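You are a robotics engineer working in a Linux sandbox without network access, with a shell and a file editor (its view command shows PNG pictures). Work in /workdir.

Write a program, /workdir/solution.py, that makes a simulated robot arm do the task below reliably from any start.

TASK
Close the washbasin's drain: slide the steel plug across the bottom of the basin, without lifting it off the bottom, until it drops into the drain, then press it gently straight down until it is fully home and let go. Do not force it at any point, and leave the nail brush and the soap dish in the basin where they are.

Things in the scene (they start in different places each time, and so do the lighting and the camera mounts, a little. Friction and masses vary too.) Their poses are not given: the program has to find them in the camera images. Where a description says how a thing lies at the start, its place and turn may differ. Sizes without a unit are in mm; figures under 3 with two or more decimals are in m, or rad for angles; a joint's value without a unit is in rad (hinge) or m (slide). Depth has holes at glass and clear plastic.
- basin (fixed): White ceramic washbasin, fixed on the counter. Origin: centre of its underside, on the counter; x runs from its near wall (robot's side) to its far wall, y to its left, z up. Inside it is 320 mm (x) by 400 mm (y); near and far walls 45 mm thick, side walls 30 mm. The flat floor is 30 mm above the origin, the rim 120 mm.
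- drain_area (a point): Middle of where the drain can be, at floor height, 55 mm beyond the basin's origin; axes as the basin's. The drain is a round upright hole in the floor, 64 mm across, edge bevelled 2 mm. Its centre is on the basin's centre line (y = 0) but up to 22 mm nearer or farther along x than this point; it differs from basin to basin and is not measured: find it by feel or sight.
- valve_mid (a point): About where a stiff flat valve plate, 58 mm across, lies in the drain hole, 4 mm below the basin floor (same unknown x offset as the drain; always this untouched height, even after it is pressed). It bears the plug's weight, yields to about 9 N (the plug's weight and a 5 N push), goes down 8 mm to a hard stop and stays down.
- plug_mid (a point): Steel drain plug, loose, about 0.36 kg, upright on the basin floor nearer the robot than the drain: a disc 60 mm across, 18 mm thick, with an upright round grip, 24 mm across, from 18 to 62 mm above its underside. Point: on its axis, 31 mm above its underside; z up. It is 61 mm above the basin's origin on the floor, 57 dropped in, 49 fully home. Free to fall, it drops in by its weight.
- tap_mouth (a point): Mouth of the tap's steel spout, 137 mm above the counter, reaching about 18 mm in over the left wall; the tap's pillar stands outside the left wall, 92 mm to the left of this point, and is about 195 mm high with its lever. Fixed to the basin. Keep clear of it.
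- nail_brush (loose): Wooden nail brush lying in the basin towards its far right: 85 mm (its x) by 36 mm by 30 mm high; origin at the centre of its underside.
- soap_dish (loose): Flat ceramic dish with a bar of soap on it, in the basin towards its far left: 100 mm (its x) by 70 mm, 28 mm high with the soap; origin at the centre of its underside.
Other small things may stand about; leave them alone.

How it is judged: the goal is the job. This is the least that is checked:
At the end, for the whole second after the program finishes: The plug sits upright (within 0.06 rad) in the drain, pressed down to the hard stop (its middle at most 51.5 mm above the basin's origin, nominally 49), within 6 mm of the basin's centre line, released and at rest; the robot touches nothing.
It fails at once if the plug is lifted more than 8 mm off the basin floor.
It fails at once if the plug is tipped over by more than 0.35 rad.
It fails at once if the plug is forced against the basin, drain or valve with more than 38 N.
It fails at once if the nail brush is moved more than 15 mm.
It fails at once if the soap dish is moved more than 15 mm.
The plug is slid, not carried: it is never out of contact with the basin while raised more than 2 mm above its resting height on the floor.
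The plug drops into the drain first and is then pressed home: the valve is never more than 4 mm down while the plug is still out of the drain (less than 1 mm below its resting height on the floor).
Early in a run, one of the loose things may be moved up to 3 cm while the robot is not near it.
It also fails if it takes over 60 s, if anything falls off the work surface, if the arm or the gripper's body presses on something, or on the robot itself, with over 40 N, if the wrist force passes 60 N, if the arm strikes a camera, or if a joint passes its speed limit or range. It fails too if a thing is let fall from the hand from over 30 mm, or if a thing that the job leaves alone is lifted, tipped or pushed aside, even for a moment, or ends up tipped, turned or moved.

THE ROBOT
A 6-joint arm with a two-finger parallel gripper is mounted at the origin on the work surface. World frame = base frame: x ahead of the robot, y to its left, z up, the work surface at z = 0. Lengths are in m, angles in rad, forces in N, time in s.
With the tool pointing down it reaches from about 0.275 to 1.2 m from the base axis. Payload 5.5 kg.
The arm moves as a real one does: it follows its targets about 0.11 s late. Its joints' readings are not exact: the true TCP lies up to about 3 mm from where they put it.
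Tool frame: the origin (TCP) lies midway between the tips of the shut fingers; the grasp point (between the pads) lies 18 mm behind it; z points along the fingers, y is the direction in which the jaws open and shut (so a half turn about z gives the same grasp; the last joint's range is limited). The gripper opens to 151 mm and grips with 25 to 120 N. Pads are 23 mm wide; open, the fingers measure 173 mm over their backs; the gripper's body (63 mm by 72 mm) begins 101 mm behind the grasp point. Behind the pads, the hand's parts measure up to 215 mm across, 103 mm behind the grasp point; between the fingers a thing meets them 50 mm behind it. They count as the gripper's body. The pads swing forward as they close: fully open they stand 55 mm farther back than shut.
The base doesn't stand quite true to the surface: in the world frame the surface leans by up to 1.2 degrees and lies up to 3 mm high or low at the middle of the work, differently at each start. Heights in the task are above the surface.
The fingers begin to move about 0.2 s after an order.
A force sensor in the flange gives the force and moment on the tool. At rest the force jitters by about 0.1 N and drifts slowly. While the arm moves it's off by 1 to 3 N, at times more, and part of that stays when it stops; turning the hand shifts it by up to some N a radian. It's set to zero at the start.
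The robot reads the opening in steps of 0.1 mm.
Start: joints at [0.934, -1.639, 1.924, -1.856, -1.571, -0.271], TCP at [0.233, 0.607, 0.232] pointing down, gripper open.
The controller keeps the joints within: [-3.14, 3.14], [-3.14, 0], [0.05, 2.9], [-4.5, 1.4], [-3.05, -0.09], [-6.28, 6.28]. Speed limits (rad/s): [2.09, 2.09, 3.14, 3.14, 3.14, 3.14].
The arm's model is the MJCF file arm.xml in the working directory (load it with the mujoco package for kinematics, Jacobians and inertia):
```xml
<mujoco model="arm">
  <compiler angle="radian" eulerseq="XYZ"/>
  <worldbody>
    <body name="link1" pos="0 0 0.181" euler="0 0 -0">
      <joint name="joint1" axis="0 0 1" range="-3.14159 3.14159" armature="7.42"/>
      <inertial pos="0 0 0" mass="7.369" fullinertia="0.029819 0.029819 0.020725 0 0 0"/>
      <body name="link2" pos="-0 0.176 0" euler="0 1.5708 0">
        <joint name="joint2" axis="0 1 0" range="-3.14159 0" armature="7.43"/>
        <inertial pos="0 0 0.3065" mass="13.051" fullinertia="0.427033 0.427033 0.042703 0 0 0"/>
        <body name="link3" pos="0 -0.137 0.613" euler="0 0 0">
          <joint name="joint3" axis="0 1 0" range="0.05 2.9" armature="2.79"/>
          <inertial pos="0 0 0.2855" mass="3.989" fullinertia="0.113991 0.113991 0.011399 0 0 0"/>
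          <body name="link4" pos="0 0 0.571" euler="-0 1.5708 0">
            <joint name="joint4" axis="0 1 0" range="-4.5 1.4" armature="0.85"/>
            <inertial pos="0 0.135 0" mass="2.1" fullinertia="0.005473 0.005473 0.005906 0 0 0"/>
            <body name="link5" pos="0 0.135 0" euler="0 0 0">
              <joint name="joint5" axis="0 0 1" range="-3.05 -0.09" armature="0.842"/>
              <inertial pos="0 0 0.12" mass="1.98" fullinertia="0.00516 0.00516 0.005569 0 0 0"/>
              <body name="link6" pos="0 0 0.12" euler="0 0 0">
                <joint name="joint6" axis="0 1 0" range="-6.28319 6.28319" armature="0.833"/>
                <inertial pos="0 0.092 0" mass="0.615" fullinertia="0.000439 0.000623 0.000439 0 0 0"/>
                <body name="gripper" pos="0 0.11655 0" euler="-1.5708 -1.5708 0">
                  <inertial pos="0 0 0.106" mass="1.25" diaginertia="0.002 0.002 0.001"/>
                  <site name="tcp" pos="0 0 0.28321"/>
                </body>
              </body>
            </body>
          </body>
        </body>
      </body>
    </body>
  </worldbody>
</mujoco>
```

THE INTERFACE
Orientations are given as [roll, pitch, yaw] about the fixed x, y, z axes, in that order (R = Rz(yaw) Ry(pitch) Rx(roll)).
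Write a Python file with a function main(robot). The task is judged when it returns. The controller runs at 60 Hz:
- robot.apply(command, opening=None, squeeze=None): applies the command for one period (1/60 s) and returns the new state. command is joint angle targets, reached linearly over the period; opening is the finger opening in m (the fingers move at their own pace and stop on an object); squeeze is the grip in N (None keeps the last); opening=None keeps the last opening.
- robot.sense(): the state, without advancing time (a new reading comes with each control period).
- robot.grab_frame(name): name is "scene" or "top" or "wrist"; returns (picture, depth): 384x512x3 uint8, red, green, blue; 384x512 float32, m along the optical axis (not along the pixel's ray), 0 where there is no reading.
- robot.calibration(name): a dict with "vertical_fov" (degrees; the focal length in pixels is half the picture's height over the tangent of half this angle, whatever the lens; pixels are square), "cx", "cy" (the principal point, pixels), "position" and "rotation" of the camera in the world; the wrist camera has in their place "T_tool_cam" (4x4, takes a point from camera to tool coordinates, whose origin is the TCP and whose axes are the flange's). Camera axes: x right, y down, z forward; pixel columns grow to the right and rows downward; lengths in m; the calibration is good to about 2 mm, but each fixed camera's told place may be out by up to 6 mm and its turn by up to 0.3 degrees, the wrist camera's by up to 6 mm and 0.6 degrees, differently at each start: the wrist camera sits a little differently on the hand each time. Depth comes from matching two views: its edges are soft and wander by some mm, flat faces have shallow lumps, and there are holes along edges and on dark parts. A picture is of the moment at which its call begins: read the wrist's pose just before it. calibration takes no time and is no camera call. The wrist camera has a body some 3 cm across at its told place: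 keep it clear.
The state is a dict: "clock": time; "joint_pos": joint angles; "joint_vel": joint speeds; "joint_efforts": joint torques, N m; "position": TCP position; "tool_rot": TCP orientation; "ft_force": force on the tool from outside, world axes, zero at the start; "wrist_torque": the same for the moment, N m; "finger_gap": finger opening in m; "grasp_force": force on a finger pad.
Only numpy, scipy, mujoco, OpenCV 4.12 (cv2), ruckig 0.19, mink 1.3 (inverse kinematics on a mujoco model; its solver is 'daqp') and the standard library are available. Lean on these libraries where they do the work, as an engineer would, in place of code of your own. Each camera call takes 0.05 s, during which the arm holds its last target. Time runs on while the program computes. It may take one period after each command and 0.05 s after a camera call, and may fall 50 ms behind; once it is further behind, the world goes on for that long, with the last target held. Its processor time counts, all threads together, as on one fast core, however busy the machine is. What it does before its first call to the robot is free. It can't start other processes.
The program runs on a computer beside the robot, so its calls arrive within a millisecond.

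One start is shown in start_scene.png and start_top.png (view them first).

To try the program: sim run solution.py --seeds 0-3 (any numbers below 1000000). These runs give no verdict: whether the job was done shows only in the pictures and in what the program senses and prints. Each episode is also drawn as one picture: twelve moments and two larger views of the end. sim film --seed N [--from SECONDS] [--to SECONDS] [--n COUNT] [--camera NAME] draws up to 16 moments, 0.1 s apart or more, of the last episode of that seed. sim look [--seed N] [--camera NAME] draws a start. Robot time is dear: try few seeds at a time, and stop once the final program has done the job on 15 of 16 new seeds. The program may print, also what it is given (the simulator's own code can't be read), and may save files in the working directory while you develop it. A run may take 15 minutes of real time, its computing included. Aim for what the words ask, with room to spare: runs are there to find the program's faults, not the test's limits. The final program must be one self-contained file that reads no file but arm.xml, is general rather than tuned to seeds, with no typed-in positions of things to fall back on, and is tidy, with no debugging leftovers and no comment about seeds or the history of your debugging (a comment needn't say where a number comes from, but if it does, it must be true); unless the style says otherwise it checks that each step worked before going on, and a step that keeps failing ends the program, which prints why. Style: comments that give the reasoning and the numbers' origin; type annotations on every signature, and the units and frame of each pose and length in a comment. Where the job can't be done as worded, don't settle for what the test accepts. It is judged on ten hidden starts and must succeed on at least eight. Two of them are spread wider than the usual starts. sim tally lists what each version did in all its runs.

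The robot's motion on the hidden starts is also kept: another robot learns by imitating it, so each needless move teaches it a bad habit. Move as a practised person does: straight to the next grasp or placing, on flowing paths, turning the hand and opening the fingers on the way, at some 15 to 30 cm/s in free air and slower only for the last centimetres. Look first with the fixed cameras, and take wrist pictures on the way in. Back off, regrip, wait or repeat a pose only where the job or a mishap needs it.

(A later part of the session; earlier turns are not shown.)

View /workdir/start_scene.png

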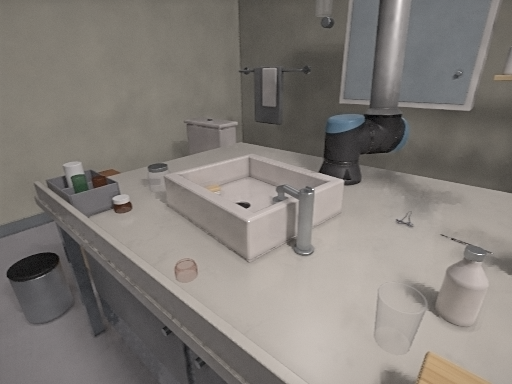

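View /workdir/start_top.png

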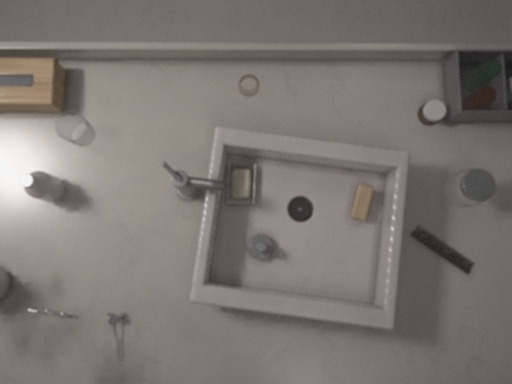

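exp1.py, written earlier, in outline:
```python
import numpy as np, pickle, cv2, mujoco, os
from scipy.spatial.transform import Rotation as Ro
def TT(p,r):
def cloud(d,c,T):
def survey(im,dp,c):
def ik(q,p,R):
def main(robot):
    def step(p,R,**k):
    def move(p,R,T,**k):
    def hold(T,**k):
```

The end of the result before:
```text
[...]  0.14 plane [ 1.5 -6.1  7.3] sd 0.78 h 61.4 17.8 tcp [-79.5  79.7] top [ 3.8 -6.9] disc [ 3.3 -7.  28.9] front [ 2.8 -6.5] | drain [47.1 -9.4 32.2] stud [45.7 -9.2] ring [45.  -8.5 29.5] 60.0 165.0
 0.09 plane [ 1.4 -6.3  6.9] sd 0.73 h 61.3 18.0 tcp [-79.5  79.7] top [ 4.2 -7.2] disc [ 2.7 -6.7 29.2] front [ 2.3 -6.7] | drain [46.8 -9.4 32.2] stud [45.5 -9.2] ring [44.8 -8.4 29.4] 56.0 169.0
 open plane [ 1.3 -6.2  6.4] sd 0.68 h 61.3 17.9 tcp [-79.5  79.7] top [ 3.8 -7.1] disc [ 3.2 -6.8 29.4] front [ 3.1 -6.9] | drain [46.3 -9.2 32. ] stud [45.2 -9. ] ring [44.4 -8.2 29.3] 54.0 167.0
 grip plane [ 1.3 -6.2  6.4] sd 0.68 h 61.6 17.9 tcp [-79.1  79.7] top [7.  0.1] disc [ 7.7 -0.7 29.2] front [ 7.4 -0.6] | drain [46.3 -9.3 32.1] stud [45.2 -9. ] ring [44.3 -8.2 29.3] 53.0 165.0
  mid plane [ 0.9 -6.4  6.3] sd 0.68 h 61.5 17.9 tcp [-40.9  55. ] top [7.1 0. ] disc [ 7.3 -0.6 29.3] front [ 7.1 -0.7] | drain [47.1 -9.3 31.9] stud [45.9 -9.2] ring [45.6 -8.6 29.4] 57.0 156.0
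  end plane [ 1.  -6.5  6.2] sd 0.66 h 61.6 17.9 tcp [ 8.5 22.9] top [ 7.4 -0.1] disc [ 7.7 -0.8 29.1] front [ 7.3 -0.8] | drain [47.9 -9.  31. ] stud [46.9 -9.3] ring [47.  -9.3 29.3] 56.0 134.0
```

```bash
cd /workdir; cat > t5.py <<'E'
import numpy as np, pickle, cv2,sys,glob,time
from exp1 import TT,cloud
np.set_printoptions(precision=1,suppress=True,linewidth=200)
rows=[]
for fn in sorted(glob.glob('data/e1*')):
    D=pickle.load(open(fn,'rb')); c=D['wc']
    r=[]
    for tag,s,im,dp in D['pics'][1:4]:
        P=cloud(dp,c,c['T_tool_cam'])*1000
        k=(dp>0)&(P[...,2]<10)&(P[...,2]>-70)&(abs(P[...,0])<40)&(abs(P[...,1])<70)
        Q=P[k]
        if tag=='0.14':
            for a,b in ((1,2),(0,2),(1,0)):
                I=np.zeros((400,500,3),np.uint8)
                for v in range(-70,71,10):
                    cv2.line(I,(250+v*4,0),(250+v*4,400),(50,50,50) if v else (120,120,120)); cv2.line(I,(0,(300 if b==2 else 200)+v*4),(500,(300 if b==2 else 200)+v*4),(50,50,50) if v else (120,120,120))
                for q in Q: cv2.circle(I,(int(250+q[a]*4),int((300 if b==2 else 200)+q[b]*4)),1,(0,255,0) if q[1]>0 else (0,160,255),-1)
                r.append(I)
            z=cv2.applyColorMap((np.clip((P[...,2]+70)/80,0,1)*255).astype(np.uint8),cv2.COLORMAP_TURBO); z[dp==0]=0
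            r.append(np.vstack([cv2.resize(x[185:251,155:321],(500,200),interpolation=cv2.INTER_NEAREST) for x in (z,im[...,::-1])]))
    rows.append(np.hstack(r))
cv2.imwrite('a.png',np.vstack(rows))
E
python t5.py
```

View /workdir/a.png

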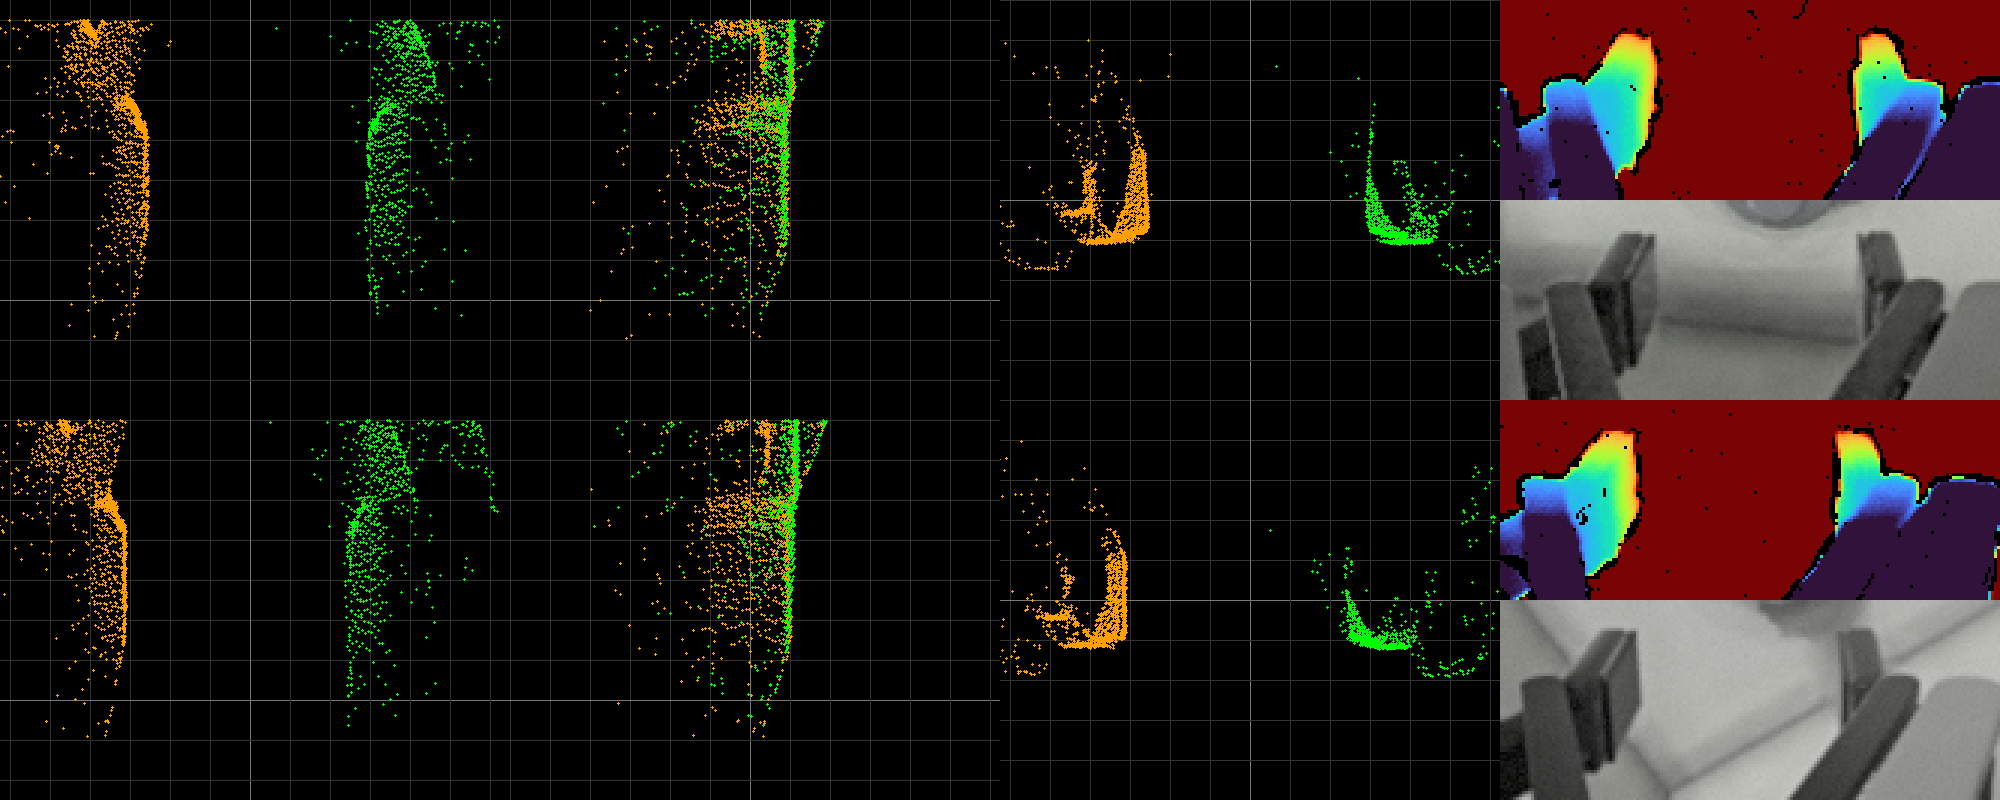

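```bash
cd /workdir; cat > solution.py <<'E'
"""Close the washbasin's drain: grip the plug, slide it to the drain, press it home, let go.

The top camera finds the basin, the plug and the drain. The wrist camera refines them on the
way in, and sees plug and drain in one picture during the slide, so that its mounting error and
the arm's own cancel. Heights in contact come from the force sensor, not from the cameras.

Units are m, rad, N and s. Unless a comment says otherwise, all is in the FLOOR frame: its origin
is the middle of the basin's floor and its axes are the basin's (x away from the robot, y left,
z up). A pose is [x, y, z, roll, pitch, yaw] of the TCP in that frame, with the angles counted
from "fingers straight down, wrist camera towards +x". A name a_from_b is a 4x4 transform that
takes points from frame b to frame a.
"""
from collections import deque
from dataclasses import dataclass
from pathlib import Path
from typing import Any, Sequence

import cv2
import mink
import mujoco
import numpy as np
import ruckig
from scipy.interpolate import BPoly, CubicSpline
from scipy.optimize import least_squares
from scipy.spatial import cKDTree
from scipy.spatial.transform import Rotation

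Array = np.ndarray

# The robot, from its description.
PERIOD = 1 / 60                          # s
CAMERA_HOLD = 0.05                       # s for which a camera call freezes the arm's target
ARM_LAG = 0.11                           # s
PAD_HALF_WIDTH = 0.0115                  # m, along tool x
FINGERS_DOWN = Rotation.from_euler("x", np.pi)

# The things, from the task's description; all in m.
FLOOR_HEIGHT, RIM_HEIGHT = 0.030, 0.120  # above the counter
BASIN_OUTSIDE = np.array([0.410, 0.460])     # x, y
BASIN_HALF_INSIDE = np.array([0.160, 0.200])  # x, y
DRAIN_AREA = np.array([0.055, 0.0])      # middle of where the drain can be; only centres a search
DRAIN_SPREAD = 0.022                     # along x, either way
DRAIN_RADIUS = 0.032
VALVE_DEPTH, HOME_DEPTH = 0.004, 0.012   # plug's underside below the floor: dropped in, and home
DISC_RADIUS, DISC_HEIGHT = 0.030, 0.018
GRIP_WIDTH, GRIP_TOP = 0.024, 0.062

# The grasp.
GRASP_HEIGHT = 0.030      # m, TCP above the floor: the tips stay 12 mm above the disc
OPENING = 0.050           # m: 13 mm to spare on each side of the grip, and the hand stays slim
SQUEEZE = 40.0            # N: ample for a 0.36 kg plug and the press
HAND_HALF_SIZE = np.array([0.020, 0.062])  # m, tool x and y, at rim level (from wrist depth)

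# Pushes, N, down along the floor's normal and on top of the plug's 3.5 N weight. The valve
# yields to a 5 N push, and 38 N on the plug counts as forcing it.
SLIDE_PUSH = 2.5          # keeps the plug down despite the sensor's error, yet spares the valve
SEAT_PUSH = 4.5           # enough for the bevel to steer the plug, still short of the valve's 5 N
PRESS_PUSHES = (13.0, 20.0)  # the second is used only if the first does not bring it home
# The arm yields about 1 mm to 15 N (measured), so this gain settles a force error at 6 per
# second, which the arm's lag still allows without ringing.
COMPLIANCE = 0.0004       # m/s per N


class Failure(Exception):
    """A step did not work; the message says why."""


# ------------------------------------------------------------------------------------- geometry

def transform(position: Array, rotation: Rotation) -> Array:
    """4x4 transform of a child frame from its position (m) and rotation in the parent frame."""
    matrix = np.eye(4)
    matrix[:3, :3], matrix[:3, 3] = rotation.as_matrix(), position
    return matrix


def fit_plane(points: Array) -> Array:
    """(a, b, c) of z = a x + b y + c through N x 3 points (m, their frame), shedding outliers."""
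    if len(points) < 50:
        raise Failure("too little depth data to fit a surface")
    design = np.c_[points[:, :2], np.ones(len(points))]
    keep = np.ones(len(points), bool)
    for _ in range(5):
        plane = np.linalg.lstsq(design[keep], points[keep, 2], rcond=None)[0]
        error = points[:, 2] - design @ plane
        keep = np.abs(error) < 2.5 * error[keep].std()
    return plane


def blobs(mask: Array) -> list[Array]:
    """Masks of the largest few connected parts of a pixel mask, specks dropped, largest first."""
    mask = cv2.medianBlur(mask.astype(np.uint8), 3)
    _, labels, stats, _ = cv2.connectedComponentsWithStats(mask)
    return [labels == 1 + index for index in np.argsort(-stats[1:, cv2.CC_STAT_AREA])[:6]]


def grown(mask: Array, pixels: int) -> Array:
    """A pixel mask widened by the given number of pixels."""
    disc = cv2.getStructuringElement(cv2.MORPH_ELLIPSE, (2 * pixels + 1, 2 * pixels + 1))
    return cv2.dilate(mask.astype(np.uint8), disc) > 0


# --------------------------------------------------------------------------------------- seeing

class Camera:
    """One of the robot's cameras, as a pinhole."""

    def __init__(self, robot: Any, name: str) -> None:
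        self.robot, self.name = robot, name
        self.told = robot.calibration(name)
        focal = 192 / np.tan(np.radians(self.told["vertical_fov"]) / 2)  # pixels
        cx, cy = self.told["cx"], self.told["cy"]
        self.matrix = np.array([[focal, 0, cx], [0, focal, cy], [0, 0, 1]])
        rows, columns = np.mgrid[:384, :512].astype(np.float32)
        self.rays = np.dstack([(columns - cx) / focal, (rows - cy) / focal, np.ones_like(rows)])

    def grab(self) -> tuple[Array, Array]:
        """A grey picture and each pixel's point (m, camera frame; NaN where there is no depth)."""
        picture, depth = self.robot.grab_frame(self.name)
        points = self.rays * np.where(depth > 0, depth, np.nan)[..., None]
        return cv2.cvtColor(picture, cv2.COLOR_RGB2GRAY), points.astype(np.float32)


class View:
    """A picture of the basin's inside. Heights are taken from the floor as seen in the same
    picture, which frees them of the camera's mounting error."""

    def __init__(self, camera: Camera, grey: Array, points: Array, floor_from_camera: Array) -> None:
        """points: m, camera frame, one for each pixel."""
        self.camera, self.grey, self.floor_from_camera = camera, grey, floor_from_camera
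        self.x, self.y, z = cv2.split(cv2.transform(points, floor_from_camera[:3]))  # m
        # 15 mm off the walls, whose soft depth edges would pass for things on the floor.
        reach = BASIN_HALF_INSIDE - 0.015
        self.inside = (np.abs(self.x) < reach[0]) & (np.abs(self.y) < reach[1])
        floor = self.inside & (np.abs(z) < 0.02)
        self.plane = fit_plane(np.column_stack([part[floor][::20] for part in (self.x, self.y, z)]))
        self.height = z - self.floor_level(self.x, self.y)  # m above the floor

    def floor_level(self, x: Array, y: Array) -> Array:
        """z (m) at which this picture shows the floor at x, y (m)."""
        slope_x, slope_y, level = map(float, self.plane)
        return slope_x * x + slope_y * y + level

    def near(self, centre: Array, radius: float) -> Array:
        """Mask of the pixels within radius (m) of the upright line through centre (x, y; m)."""
        return (self.x - float(centre[0])) ** 2 + (self.y - float(centre[1])) ** 2 < radius ** 2

    def places(self, mask: Array) -> Array:
        """N x 2 places (x, y; m) of the pixels in a mask that have depth."""
        mask = mask & np.isfinite(self.x)
        return np.c_[self.x[mask], self.y[mask]]

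    def image_from_level(self, height: float) -> Array:
        """Homography from (x, y; m) on the level `height` (m) above the floor to pixels."""
        level = np.array([[1, 0, 0], [0, 1, 0], self.plane + [0, 0, height], [0, 0, 1]])
        return self.camera.matrix @ np.linalg.inv(self.floor_from_camera)[:3] @ level


def find_basin(points: Array) -> Array:
    """world_from_floor, from the top camera's points (m, world frame)."""
    sample = points[::4, ::4].reshape(-1, 3)
    counter = fit_plane(sample[np.abs(sample[:, 2]) < 0.03])
    height = points[..., 2] - points[..., :2] @ counter[:2] - counter[2]
    level_with_rim = np.abs(height - RIM_HEIGHT) < 0.012
    # The rim is at least 12 pixels wide; thinner streaks are flanks of taller things.
    wide = cv2.morphologyEx(cv2.medianBlur(level_with_rim.astype(np.uint8), 3),
                            cv2.MORPH_OPEN, np.ones((5, 5), np.uint8))
    for blob in blobs(wide):
        centre, size, degrees = cv2.minAreaRect(points[blob & level_with_rim][:, :2])
        if np.abs(np.sort(size) - BASIN_OUTSIDE).max() < 0.025:
            break
    else:
        raise Failure("the top camera shows no rim of the basin's size")
    # The basin's x runs along its shorter side, away from the robot.
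    yaw = np.radians(degrees) + (np.pi / 2 if size[0] > size[1] else 0)
    ahead = np.array([np.cos(yaw), np.sin(yaw), 0])
    ahead *= np.sign(ahead[:2] @ centre)
    up = np.array([-counter[0], -counter[1], 1])
    rotation = Rotation.align_vectors([up, ahead], [[0, 0, 1], [1, 0, 0]], weights=[np.inf, 1])[0]
    return transform(np.r_[centre, counter @ np.r_[centre, 1] + FLOOR_HEIGHT], rotation)


def spot_plug(view: View) -> Array:
    """The plug's rough place (x, y; m): the plug-sized thing on the floor nearest the robot."""
    candidates = []
    for blob in blobs(view.inside & (view.height > DISC_HEIGHT / 2)):
        places = view.places(blob)
        if len(places) > 50:
            centre = places.mean(axis=0)
            radius = np.percentile(np.linalg.norm(places - centre, axis=1), 95)
            if abs(radius - DISC_RADIUS) < 0.012 and centre[0] < DRAIN_AREA[0] - DRAIN_SPREAD:
                candidates.append(centre)
    if not candidates:
        raise Failure("the top camera shows no plug on the basin's floor")
    return min(candidates, key=lambda centre: centre[0]).astype(float)


def locate_plug(view: View, expected: Array) -> Array:
    """The plug's axis (x, y; m) from its disc's outline in wrist depth; in the colour picture
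    steel and shadow look alike. Works in the hand too, where only half the outline shows."""
    # Wide enough for the top camera's error plus a plug that has since been moved by 3 cm.
    tops = blobs(view.near(expected, 0.075) & (np.abs(view.height - DISC_HEIGHT) < 0.003))
    if not tops:
        raise Failure("the wrist camera shows no plug")
    disc = (view.height > DISC_HEIGHT / 2) & (view.height < DISC_HEIGHT + 0.006)
    floor = view.height <= DISC_HEIGHT / 2
    # The pixels on both sides of the step, so that the edge lies midway between them.
    rows, columns = np.nonzero(grown(tops[0], 4) & (disc & grown(floor, 1) | floor & grown(disc, 1)))
    if len(rows) < 60:
        raise Failure("the wrist camera shows too little of the plug's outline")
    # The step is seen at half height on the camera's side and at full height on the other.
    level_from_image = np.linalg.inv(view.image_from_level(0.75 * DISC_HEIGHT))
    outline = cv2.perspectiveTransform(np.c_[columns, rows][None].astype(float), level_from_image)[0]

    def misfit(centre: Array) -> Array:
        """Each outline point's distance (m) from the disc's edge, were it at centre (x, y; m)."""
        return np.linalg.norm(outline - centre, axis=1) - DISC_RADIUS

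    centre = view.places(tops[0]).mean(axis=0).astype(float)
    for tolerance in (0.005, 0.001):  # m: first get near, then disregard stray points
        centre = least_squares(misfit, centre, loss="cauchy", f_scale=tolerance, x_scale=0.01).x
    if np.median(np.abs(misfit(centre))) > 0.002:
        raise Failure("what the wrist camera shows is not the plug's round disc")
    return centre


def locate_drain(view: View, expected: Array, reach: float) -> Array:
    """The drain's centre (x, y; m), sought within reach (m) of expected along each axis."""
    cell = 0.001  # m for each pixel of the floor as redrawn from straight above
    radius = round((DRAIN_RADIUS + 0.010) / cell)  # the hole and a band of white floor round it
    half = radius + round(reach / cell)
    corner = expected - half * cell
    level_from_patch = np.array([[cell, 0, corner[0]], [0, cell, corner[1]], [0, 0, 1]])
    patch = cv2.warpPerspective(
        view.grey, view.image_from_level(-VALVE_DEPTH) @ level_from_patch, (2 * half + 1,) * 2,
        flags=cv2.INTER_LINEAR | cv2.WARP_INVERSE_MAP, borderMode=cv2.BORDER_REPLICATE)
    offsets = np.dstack(np.meshgrid(*[np.arange(-radius, radius + 1) * cell] * 2))  # m
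    distance = np.linalg.norm(offsets, axis=2)
    dark_disc = (distance > DRAIN_RADIUS).astype(np.uint8)
    _, score, _, (i, j) = cv2.minMaxLoc(cv2.matchTemplate(patch, dark_disc, cv2.TM_CCOEFF_NORMED))
    if score < 0.6:
        raise Failure(f"the {view.camera.name} camera shows no drain")
    centre = corner + (np.array([i, j]) + radius) * cell
    # Light on the bevel shifts the dark outline by a millimetre or so. The bright stud in the
    # middle of the valve does not suffer from that, so it has the last word where it shows.
    hole = patch[j:j + 2 * radius + 1, i:i + 2 * radius + 1]
    valve = np.median(hole[distance < 0.015])
    stud = (distance < 0.008) & (hole > 1.3 * valve + 5)
    if 15 < stud.sum() < 120:
        centre += offsets[stud].mean(axis=0)
    return centre


def find_clutter(view: View, plug: Array) -> Array:
    """N x 2 places (x, y; m) covered by whatever lies on the floor besides the plug at x, y."""
    raised = view.inside & (view.height > 0.004) & (view.height < 0.040)
    raised &= ~view.near(plug, DISC_RADIUS + 0.008)
    # Thin streaks are the soft depth edges of the fingers.
    solid = cv2.morphologyEx(raised.astype(np.uint8), cv2.MORPH_OPEN, np.ones((3, 3), np.uint8))
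    return view.places(solid > 0)[::3]


def plug_depth(view: View, drain: Array) -> float:
    """How far (m) the plug in the drain at x, y has sunk below the floor, from its disc's top."""
    ring = view.near(drain, DISC_RADIUS - 0.005) & ~view.near(drain, GRIP_WIDTH / 2 + 0.005)
    heights = view.height[ring & (view.height < DISC_HEIGHT + 0.003)]
    if len(heights) < 50:
        raise Failure("the wrist camera shows no plug in the drain")
    return DISC_HEIGHT - float(np.median(heights))


def mounting_error(points: Array) -> Array:
    """Where (m, tool frame) the wrist camera, mounted as told, would put the TCP: read off the
    open pads in its points (m, tool frame). The error along the fingers is left at zero."""
    x, y, z = cv2.split(points)
    # The middle stretch of the pads, with room for the 6 mm by which the mount may be out.
    pads = (np.abs(x) < 0.025) & (np.abs(y) < OPENING / 2 + 0.020) & (z > -0.042) & (z < -0.020)
    left, right = y[pads & (y < 0)], y[pads & (y > 0)]
    if min(len(left), len(right)) < 30:
        raise Failure("the wrist camera does not show both pads")
    # High percentiles pick the pads' front edges and inner faces, past the soft-edge noise.
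    front = np.percentile(x[pads], 97)
    middle = (np.percentile(left, 92) + np.percentile(right, 8)) / 2
    return np.array([front - PAD_HALF_WIDTH, middle, 0.0])


# --------------------------------------------------------------------------------------- moving

class Profile:
    """A jerk-limited motion from zero to a target that may be changed on the way."""

    def __init__(self, speeds: Sequence[float], accelerations: Sequence[float]) -> None:
        """Limits for each coordinate: m/s and m/s^2, or rad/s and rad/s^2."""
        self.size = len(speeds)
        self.request = ruckig.InputParameter(self.size)
        self.request.max_velocity, self.request.max_acceleration = speeds, accelerations
        self.request.max_jerk = [limit / 0.15 for limit in accelerations]  # built up in 0.15 s
        self.trajectory: ruckig.Trajectory | None = None
        self.begin = self.end = 0.0  # s, robot clock

    def state(self, time: float) -> Array:
        """Rows of position, speed and acceleration at a time (s, robot clock)."""
        if self.trajectory is None:
            return np.zeros((3, self.size))
        return np.array(self.trajectory.at_time(np.clip(time, self.begin, self.end) - self.begin))

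    def aim(self, time: float, target: Sequence[float]) -> None:
        """From the given time (s, robot clock) on, head for a new target (m or rad)."""
        request = self.request
        request.current_position, request.current_velocity, request.current_acceleration = \
            self.state(time).tolist()
        request.target_position = list(target)
        self.trajectory = ruckig.Trajectory(self.size)
        ruckig.Ruckig(self.size).calculate(request, self.trajectory)
        self.begin, self.end = time, time + self.trajectory.duration


class Stroke:
    """A rest-to-rest move along a Bezier curve of poses, whose goal can be shifted on the way."""

    def __init__(self, time: float, controls: Sequence[Array], speed: float,
                 acceleration: float) -> None:
        """Starts at time (s, robot clock); the limits (m/s, m/s^2) hold along the curve."""
        poses = BPoly(np.array(controls)[:, None, :], [0, 1])(np.linspace(0, 1, 100))
        distances = np.r_[0, np.cumsum(np.linalg.norm(np.diff(poses[:, :3], axis=0), axis=1))]
        self.curve, self.length = CubicSpline(distances, poses), distances[-1]  # m
        self.progress = Profile([speed], [acceleration])
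        self.progress.aim(time, [self.length])
        # Brisk enough to take up 3 cm in half a second.
        self.shift = Profile([0.12] * 3 + [1.0] * 3, [0.8] * 3 + [5.0] * 3)

    @property
    def end(self) -> float:
        """When (s, robot clock) the commanded pose comes to rest."""
        return max(self.progress.end, self.shift.end)

    def remaining(self, time: float) -> float:
        """Distance (m) still to go at a time (s, robot clock)."""
        return self.length - self.progress.state(time)[0, 0]

    def pose(self, time: float) -> Array:
        """The pose at a time (s, robot clock)."""
        return self.curve(self.progress.state(time)[0, 0]) + self.shift.state(time)[0]

    def retarget(self, time: float, goal: Array) -> None:
        """From the given time (s, robot clock) on, blend over to a new goal pose."""
        self.shift.aim(time, goal - self.curve(self.length))


class Kinematics:
    """Inverse kinematics that tracks a moving TCP pose."""

    def __init__(self) -> None:
        model_file = Path("arm.xml")
        self.configuration = mink.Configuration(mujoco.MjModel.from_xml_path(str(model_file)))
        self.task = mink.FrameTask("tcp", "site", position_cost=1.0, orientation_cost=0.3)
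        self.limits = [mink.ConfigurationLimit(self.configuration.model)]

    def solve(self, world_from_tool: Array, joints: Array) -> Array:
        """Joint angles (rad) for a TCP pose, near the given ones; two steps do for one period."""
        self.configuration.update(joints)
        self.task.set_target(mink.SE3.from_matrix(world_from_tool))
        for _ in range(2):
            velocity = mink.solve_ik(self.configuration, [self.task], PERIOD, "daqp",
                                     damping=1e-8, limits=self.limits)
            self.configuration.integrate_inplace(velocity, PERIOD)
        return self.configuration.q


class Hand:
    """The gripper with its force sensor and camera, commanded and read in the floor frame."""

    def __init__(self, robot: Any, kinematics: Kinematics, world_from_floor: Array) -> None:
        self.robot, self.kinematics, self.world_from_floor = robot, kinematics, world_from_floor
        self.floor_from_world = np.linalg.inv(world_from_floor)
        self.camera = Camera(robot, "wrist")
        self.tool_from_camera = np.array(self.camera.told["T_tool_cam"])
        self.camera_checked = False
        self.state = robot.sense()
        self.joints = self.state["joint_pos"]  # rad, as last commanded
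        tool = self.floor_from_tool()
        angles = (Rotation.from_matrix(tool[:3, :3]) * FINGERS_DOWN.inv()).as_euler("xyz")
        self.target = np.r_[tool[:3, 3], angles]  # pose, as last commanded
        self.readings = deque([self.state["ft_force"]], maxlen=12)  # N, world frame; 0.2 s
        self.zero = np.zeros(3)  # N, world frame

    @property
    def time(self) -> float:
        """The robot's clock (s)."""
        return self.state["clock"]

    @property
    def position(self) -> Array:
        """The TCP's measured position (m)."""
        return (self.floor_from_world @ np.r_[self.state["position"], 1])[:3]

    def floor_from_tool(self) -> Array:
        """The tool's measured pose as a transform."""
        rotation = Rotation.from_euler("xyz", self.state["tool_rot"])
        return self.floor_from_world @ transform(self.state["position"], rotation)

    def force(self, periods: int = 2) -> Array:
        """Force on the hand (N) since the last tare, averaged over the latest periods."""
        mean = np.mean(list(self.readings)[-periods:], axis=0)
        return self.floor_from_world[:3, :3] @ (mean - self.zero)

    def tare(self) -> None:
        """Take the latest readings as zero: travel leaves the sensor off by several N."""
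        self.zero = np.mean(self.readings, axis=0)

    def step(self, pose: Array, opening: float | None = None) -> None:
        """Command a pose, and if given a finger opening (m), for one period."""
        self.target = pose.copy()
        tool = transform(pose[:3], Rotation.from_euler("xyz", pose[3:]) * FINGERS_DOWN)
        self.joints = self.kinematics.solve(self.world_from_floor @ tool, self.joints)
        self.state = self.robot.apply(self.joints, opening=opening, squeeze=SQUEEZE)
        self.readings.append(self.state["ft_force"])

    def follow(self, stroke: Stroke) -> None:
        """Run a stroke to its end and let the arm catch up."""
        while self.time < stroke.end + ARM_LAG:
            self.step(stroke.pose(self.time + PERIOD))

    def look(self) -> View:
        """A wrist picture. The first one, with open fingers, also corrects the camera's mount."""
        self.state = self.robot.sense()
        floor_from_tool = self.floor_from_tool()
        grey, points = self.camera.grab()
        if not self.camera_checked:
            self.tool_from_camera[:3, 3] -= mounting_error(
                cv2.transform(points, self.tool_from_camera[:3]))
            self.camera_checked = True
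        self.state = self.robot.sense()
        return View(self.camera, grey, points, floor_from_tool @ self.tool_from_camera)


# -------------------------------------------------------------------------------------- the job

@dataclass
class Scene:
    """What is known of the basin's contents; lengths in m."""
    plug: Array               # x, y
    drain: Array              # x, y
    clutter: Array            # N x 2 places covered by the brush and the dish
    floor: float = 0.0        # z of the floor at the plug, as last seen


def survey(robot: Any) -> tuple[Array, Scene]:
    """world_from_floor and the basin's contents, from the top camera."""
    camera = Camera(robot, "top")
    world_from_camera = transform(camera.told["position"],
                                  Rotation.from_euler("xyz", camera.told["rotation"]))
    for tries_left in (2, 1, 0):  # depth noise is new in each picture
        try:
            grey, points = camera.grab()
            world_from_floor = find_basin(cv2.transform(points, world_from_camera[:3]))
            view = View(camera, grey, points, np.linalg.inv(world_from_floor) @ world_from_camera)
            drain = locate_drain(view, DRAIN_AREA, DRAIN_SPREAD + 0.015)
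            return world_from_floor, Scene(spot_plug(view), drain, np.empty((0, 2)))
        except Failure:
            if not tries_left:
                raise


def grasp_pose(scene: Scene) -> Array:
    """The pose that grips the plug, with the camera facing the drain as far as the walls allow."""
    heading = np.arctan2(*(scene.drain - scene.plug)[::-1])
    yaws = heading + np.radians(np.arange(-60, 61, 2))
    cos, sin = np.abs(np.cos(yaws)), np.abs(np.sin(yaws))
    extent = np.c_[np.c_[cos, sin] @ HAND_HALF_SIZE, np.c_[sin, cos] @ HAND_HALF_SIZE]
    clearance = (BASIN_HALF_INSIDE - np.abs(scene.plug) - extent).min(axis=1)
    # Clearance counts up to 20 mm; beyond that the smallest turn from the heading wins.
    yaw = yaws[np.argmax(np.minimum(clearance, 0.020) - 0.001 * np.abs(yaws - heading))]
    return np.r_[scene.plug, scene.floor + GRASP_HEIGHT, 0, 0, yaw]


def raised(pose: Array, height: float) -> Array:
    """The same pose, higher by height (m)."""
    return pose + [0, 0, height, 0, 0, 0]


def reach(hand: Hand, scene: Scene) -> None:
    """Swoop down around the plug's grip in one stroke, correcting the aim from wrist pictures."""
    start, goal = hand.target, grasp_pose(scene)
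    # The curve stays above the tap (165 mm above the floor) until it is over the basin, and its
    # last three controls are in line, which makes the final 4 cm vertical.
    lead_in = raised(goal, 0.21)
    lead_in[:2] += 0.3 * (start - goal)[:2]
    far = np.linalg.norm((start - goal)[:2]) > 0.1
    controls = [start, lead_in, raised(goal, 0.17)] if far else [start, raised(goal, 0.10)]
    stroke = Stroke(hand.time, controls + [raised(goal, 0.08), goal], 0.28, 0.4)
    # Distances (m) from the goal: early enough to follow a plug that has been moved, then close
    # for accuracy, while the tips are still above the grip.
    looks = [0.17, 0.075]
    while hand.time < stroke.end:
        time = hand.time + PERIOD
        if looks and stroke.remaining(time) < looks[0]:
            looks.pop(0)
            # Leading by half the camera's hold keeps the arm's speed even through it.
            hand.step(stroke.pose(time + CAMERA_HOLD / 2))
            view = hand.look()
            plug = locate_plug(view, scene.plug)
            surprise, scene.plug = np.linalg.norm(plug - scene.plug), plug
            if not looks and surprise > 0.010:
                raise Failure("the plug moved too late to be followed")
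            scene.drain = locate_drain(view, scene.drain, 0.020)
            scene.clutter = np.vstack([scene.clutter, find_clutter(view, plug)])
            scene.floor = float(view.floor_level(*plug))
            stroke.retarget(hand.time, grasp_pose(scene))
            hand.tare()
            continue
        # The fingers reach further as they close, so they wait until the hand has left the
        # things round its start. Near the end they close to 4 mm from each side of the grip.
        opening = None
        if stroke.length - stroke.remaining(time) > 0.03:
            opening = np.interp(stroke.end - time, [0.0, 0.3], [GRIP_WIDTH + 0.008, OPENING])
        hand.step(stroke.pose(time), opening)
        if not looks and hand.force()[2] > 8.0:
            raise Failure("the fingers met something on the way down")


def yielding(hand: Hand, push: float) -> float:
    """The z (m) to command next so that the hand's downward push settles at the given N."""
    return hand.target[2] + COMPLIANCE * (hand.force()[2] - push) * PERIOD


def grip(hand: Hand) -> None:
    """Close on the plug's grip, slowly, since the pads swing down as they close."""
    begin, pose = hand.time, hand.target.copy()
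    while hand.state["grasp_force"] < 0.9 * SQUEEZE:
        elapsed = hand.time - begin
        if elapsed > 2.0:
            raise Failure("the fingers found nothing to squeeze")
        if hand.state["finger_gap"] > GRIP_WIDTH + 0.004:
            hand.tare()
        elif hand.state["grasp_force"] > 1.0:
            pose[2] = yielding(hand, SLIDE_PUSH)
        hand.step(pose, max(GRIP_WIDTH + 0.008 - 0.04 * elapsed, 0.0))
    if abs(hand.state["finger_gap"] - GRIP_WIDTH) > 0.005:
        raise Failure(f"the fingers stopped {1000 * hand.state['finger_gap']:.0f} mm apart, "
                      "which is not the plug's grip")


def let_go(hand: Hand) -> None:
    """Take the push off, open the fingers and rise straight out of the basin."""
    pose = hand.target.copy()
    begin = hand.time
    while hand.state["finger_gap"] < GRIP_WIDTH + 0.006:
        if hand.time - begin > 1.5:
            raise Failure("the fingers do not open")
        if hand.force()[2] > SLIDE_PUSH:
            pose[2] = yielding(hand, SLIDE_PUSH)
        hand.step(pose, OPENING)
    clear = pose.copy()
    clear[2] = max(RIM_HEIGHT - FLOOR_HEIGHT + 0.04, pose[2] + 0.02)  # tips 4 cm above the rim
    hand.follow(Stroke(hand.time, [pose, clear], 0.25, 0.7))


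def take_plug(hand: Hand, scene: Scene) -> None:
    """Reach for the plug and grip it; after a mishap, back off and try again."""
    for tries_left in (2, 1, 0):
        try:
            reach(hand, scene)
            grip(hand)
            return
        except Failure as failure:
            if not tries_left:
                raise
            print(f"Trying the grasp again: {failure}.")
            let_go(hand)


def slide_bend(scene: Scene) -> Array:
    """Sideways offset (x, y; m) of the slide's middle control point: none if the straight way is
    free, else the least that takes the plug 15 mm clear of the brush and the dish."""
    if not len(scene.clutter):
        return np.zeros(2)
    chord = scene.drain - scene.plug
    sideways = np.array([-chord[1], chord[0]]) / np.linalg.norm(chord)
    bends = np.array(sorted(np.linspace(-0.12, 0.12, 25), key=abs))[:, None] * sideways
    share = np.linspace(0, 1, 30)[:, None]
    ways = scene.plug + share * chord + 2 * share * (1 - share) * bends[:, None]
    gaps = cKDTree(scene.clutter).query(ways, distance_upper_bound=0.05)[0].min(axis=1) - DISC_RADIUS
    if gaps.max() < 0.003:
        raise Failure("the plug cannot reach the drain without touching the brush or the dish")
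    return bends[np.argmax(gaps >= min(0.015, gaps.max() - 0.001))]


def slide(hand: Hand, scene: Scene) -> float:
    """Slide the plug over the drain under a light push. Returns the TCP's z (m) for the plug
    standing on the floor beside the drain."""
    start = hand.target
    goal = np.r_[scene.drain, start[2:]]
    middle = (start + goal) / 2 + np.r_[slide_bend(scene), 0, 0, 0, 0]
    # Slow enough for the force loop to follow the floor's residual slope (some 0.3 degrees).
    stroke = Stroke(hand.time, [start, middle, goal], 0.09, 0.15)
    looked, on_floor = False, hand.position[2]
    while hand.time < stroke.end:
        time = hand.time + PERIOD
        # The last moment at which the plug leaves the whole drain in view.
        look_now = not looked and stroke.remaining(time) < DISC_RADIUS + DRAIN_RADIUS
        pose = stroke.pose(time + (CAMERA_HOLD / 2 if look_now else 0))
        pose[2] = yielding(hand, SLIDE_PUSH)
        hand.step(pose)
        if look_now:
            looked, tcp = True, hand.position[:2]
            view = hand.look()
            try:
                in_hand = locate_plug(view, tcp) - tcp
                scene.drain = locate_drain(view, scene.drain, 0.012)
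                stroke.retarget(hand.time, np.r_[scene.drain - in_hand, goal[2:]])
            except Failure as failure:
                print(f"Going by the earlier pictures and by feel: {failure}.")
        if stroke.remaining(time) > 0.015:  # further on, the plug may begin to sink
            on_floor = hand.position[2]
        if np.linalg.norm(hand.force(4)[:2]) > 15.0:  # friction alone is some 3 N
            raise Failure("something blocks the plug's way")
        if hand.state["finger_gap"] < GRIP_WIDTH - 0.006:
            raise Failure("the plug slipped out of the fingers")
    return on_floor


def lower(hand: Hand, speed: float, push: float) -> Array:
    """The next pose of a descent at up to speed (m/s) that slows to a stop as the push nears the
    given N. It gives way to sideways force, so the bevel and the hole's wall can steer the plug."""
    force, pose = hand.force(), hand.target.copy()
    # Full speed from 4 N short of the limit; beyond the limit, back off at the usual gain.
    spare = push - force[2]
    pose[2] -= PERIOD * (speed * min(spare / 4.0, 1.0) if spare > 0 else COMPLIANCE * spare)
    sideways = np.linalg.norm(force[:2])
    if sideways > 1.5:  # N: less may be the sensor's error
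        pose[:2] += PERIOD * 2 * COMPLIANCE * (sideways - 1.5) * force[:2] / sideways
    return pose


def drop_in(hand: Hand, on_floor: float) -> None:
    """Let the plug sink onto the valve; on_floor is the TCP's z (m) with the plug on the floor.
    If the floor still bears it, feel for the hole along a spiral."""
    begin, angle, offset = hand.time, 0.0, np.zeros(2)
    while (depth := on_floor - hand.position[2]) < VALVE_DEPTH - 0.001:
        borne = hand.force(4)[2] > 0.0 and depth < 0.0008
        pose = lower(hand, 0.002 if borne else 0.008, SEAT_PUSH)
        if borne and hand.time - begin > 0.6:
            # Turns 4 mm apart, as the bevel catches within 4 mm; 15 mm/s along the spiral.
            angle += 0.015 * PERIOD / max(np.linalg.norm(offset), 0.002)
            previous, offset = offset, 0.004 * angle / (2 * np.pi) * np.array([np.cos(angle),
                                                                               np.sin(angle)])
            pose[:2] = hand.target[:2] + offset - previous
        if np.linalg.norm(offset) > 0.012 or hand.time - begin > 15.0:
            raise Failure("the plug does not drop into the drain")
        hand.step(pose)


def press(hand: Hand, scene: Scene, on_floor: float) -> None:
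    """Press the plug straight down to the hard stop; on_floor is as for drop_in (m)."""
    for push in PRESS_PUSHES:
        begin = hand.time
        while hand.force(6)[2] < push - 1.0 and hand.time - begin < 5.0:
            # The arm's lag turns speed into force at the stop (1.6 N for each mm/s), so the last
            # millimetre is taken slowly.
            to_go = hand.target[2] - (on_floor - HOME_DEPTH)
            hand.step(lower(hand, np.interp(to_go, [0.0005, 0.0025], [0.003, 0.012]), push))
        depth = plug_depth(hand.look(), scene.drain)
        if depth > HOME_DEPTH - 0.001:
            return
    raise Failure(f"the plug stops {1000 * (HOME_DEPTH - depth):.1f} mm short of home "
                  f"under {push:.0f} N, and must not be forced")


def main(robot: Any) -> None:
    """Do the job, or say why it could not be done."""
    cv2.setNumThreads(1)  # all threads' time counts against the control period
    kinematics = Kinematics()
    try:
        world_from_floor, scene = survey(robot)
        hand = Hand(robot, kinematics, world_from_floor)
        try:
            take_plug(hand, scene)
            on_floor = slide(hand, scene)
            drop_in(hand, on_floor)
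            press(hand, scene, on_floor)
        finally:
            let_go(hand)
        depth = plug_depth(hand.look(), scene.drain)
        if depth < HOME_DEPTH - 0.001:
            raise Failure(f"after letting go the plug is only {1000 * depth:.1f} mm down")
        print(f"The drain is closed: the plug is {1000 * depth:.1f} mm down and released.")
    except Failure as failure:
        print(f"Stopped: {failure}.")
E
cat > harness.txt <<'E'

# ---- dev harness
import pickle as _pk, time as _tm, sys as _sys, os as _os
_main=main
class _R:
    def __init__(s,r): s.r=r; s.log=[]; s.pics=[]; s.t=_tm.process_time()
    def __getattr__(s,n): return getattr(s.r,n)
    def apply(s,q,**k):
        cpu=_tm.process_time()-s.t
        st=s.r.apply(q,**k); f=_sys._getframe(1); h=f.f_locals['self']; s.hand=h
        s.log.append(dict(st,tag=f.f_back.f_code.co_name,cmd=h.target.copy(),zero=h.zero.copy(),cpu=cpu,op=k.get('opening'))); s.t=_tm.process_time(); return st
    def grab_frame(s,n):
        st=s.r.sense(); o=s.r.grab_frame(n); s.pics.append((n,st,o[0],o[1],s.r.calibration(n))); s.t=_tm.process_time(); return o
_ev=[]
def _wrap(n):
    f=globals()[n]
    def g(*a,**k):
        o=f(*a,**k); _ev.append((n,np.round(np.array(o)*1000,1) if n!='find_clutter' else len(o))); return o
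    globals()[n]=g
for _n in ('spot_plug','locate_plug','locate_drain','mounting_error','plug_depth','slide_bend','find_clutter'): _wrap(_n)
def main(robot):
    r=_R(robot); _ev.clear()
    try: _main(r)
    finally:
        B=r.hand.world_from_floor if r.log else np.eye(4)
        key='%d_%d'%(B[0,3]*200,B[1,3]*200)
        _pk.dump(dict(log=r.log,pics=r.pics,B=B,ev=_ev),open('data/r_%s.pkl'%key,'wb'))
        print('key',key,'basin',B[:2,3].round(3),'yaw %.2f'%np.arctan2(B[1,0],B[0,0]))
        print('; '.join('%s %s'%(n.replace('locate_',''),v) for n,v in _ev))
        tags=[]
        for s in r.log:
            if not tags or tags[-1][0]!=s['tag']: tags.append((s['tag'],[]))
            tags[-1][1].append(s)
        for t,L in tags:
            F=np.array([(s['ft_force']-s['zero'])@B[:3,:3] for s in L]); z=[((s['position']-B[:3,3])@B[:3,2])*1000 for s in L]
            print('  %-8s %.2f-%.2f Fz %.1f..%.1f lat %.1f z %.1f->%.1f cpu %.0f'%(t,L[0]['clock'],L[-1]['clock'],F[:,2].min(),F[:,2].max(),np.hypot(*F[:,:2].T).max(),z[0],z[-1],1000*max(s['cpu'] for s in L)))
E
cat > show.py <<'E'
import numpy as np, pickle, sys
np.set_printoptions(precision=2,suppress=True,linewidth=200)
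D=pickle.load(open('data/r_%s.pkl'%sys.argv[1],'rb')); B=D['B']; t0,t1,n=float(sys.argv[2]),float(sys.argv[3]),int(sys.argv[4])
L=lambda p:(p-B[:3,3])@B[:3,:3]*1000
for i,s in enumerate(D['log']):
    p=D['log'][i-1]
    if i%n==0 and t0<=s['clock']<=t1: print('%.2f'%s['clock'],s['tag'],s['cmd'][:3]*1000,L(s['position']),'v %.0f'%(np.linalg.norm(s['position']-p['position'])/(s['clock']-p['clock'])*1000),(s['ft_force']-s['zero'])@B[:3,:3],'%.1f %.1f'%(s['finger_gap']*1000,s['grasp_force']),'cpu %.0f'%(s['cpu']*1000))
E
cat > t6.py <<'E'
import solution as S, numpy as np, pickle, glob, cv2, time
from scipy.spatial.transform import Rotation as Ro
np.set_printoptions(precision=1,suppress=True,linewidth=200)
class R:
    def __init__(s,f,c): s.f=f;s.c=c
    def calibration(s,n): return s.c
    def grab_frame(s,n): return s.f
for fn in sorted(glob.glob('data/p*')):
    d=pickle.load(open(fn,'rb')); t=time.time(); B,sc=S.survey(R(d['top'],d['top_c'])); print(B[:3,3]*1000,sc.plug*1000,sc.drain*1000,time.time()-t)
ims=[]
for fn in sorted(glob.glob('data/e1*')):
    D=pickle.load(open(fn,'rb')); B=D['B']
    for tag,s,im,dp in D['pics'][1:]:
        cam=S.Camera(R((im,dp),D['wc']),'wrist'); t=time.time(); g,P=cam.grab(); Tt=np.linalg.inv(B)@S.transform(s['position'],Ro.from_euler('xyz',s['tool_rot']))
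        me=S.mounting_error(cv2.transform(P,D['wc']['T_tool_cam'][:3]))
        v=S.View(cam,g,P,Tt@D['wc']['T_tool_cam']); p=S.locate_plug(v,Tt[:2,3]); dr=S.locate_drain(v,D['drain'][:2],.02); cl=S.find_clutter(v,p)
        print(tag,me*1000,(p-Tt[:2,3])*1000,dr*1000,len(cl),'%.3f'%(time.time()-t))
        if tag in('0.14','0.09'):
            col=cv2.applyColorMap((np.clip(np.nan_to_num(v.height+.005)/.04,0,1)*255).astype(np.uint8),cv2.COLORMAP_TURBO)
            m=np.zeros((384,400,3),np.uint8)
            for x,y in cl: cv2.circle(m,(int(200-y*1000),int(192-x*1000)),1,(255,255,255))
            cv2.circle(m,(int(200-p[1]*1000),int(192-p[0]*1000)),30,(0,255,0)); cv2.circle(m,(int(200-dr[1]*1000),int(192-dr[0]*1000)),32,(0,0,255))
            ims.append(np.hstack([col,m]))
cv2.imwrite('a.png',np.vstack([np.hstack(ims[:2]),np.hstack(ims[2:])]))
E
python t6.py
```

View /workdir/a.png

```text
Traceback (most recent call last):
  File "/workdir/t6.py", line 9, in <module>
    d=pickle.load(open(fn,'rb')); t=time.time(); B,sc=S.survey(R(d['top'],d['top_c'])); print(B[:3,3]*1000,sc.plug*1000,sc.drain*1000,time.time()-t)
                                                      ~~~~~~~~^^^^^^^^^^^^^^^^^^^^^^^^
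  File "/workdir/solution.py", line 456, in survey
    world_from_floor = find_basin(cv2.transform(points, world_from_camera[:3]))
  File "/workdir/solution.py", line 169, in find_basin
    centre, size, degrees = cv2.minAreaRect(points[blob & level_with_rim][:, :2])
                            ~~~~~~~~~~~~~~~^^^^^^^^^^^^^^^^^^^^^^^^^^^^^^^^^^^^^^
cv2.error: OpenCV(4.12.0) /io/opencv/modules/imgproc/src/convhull.cpp:143: error: (-215:Assertion failed) total >= 0 && (depth == CV_32F || depth == CV_32S) in function 'convexHull'
```

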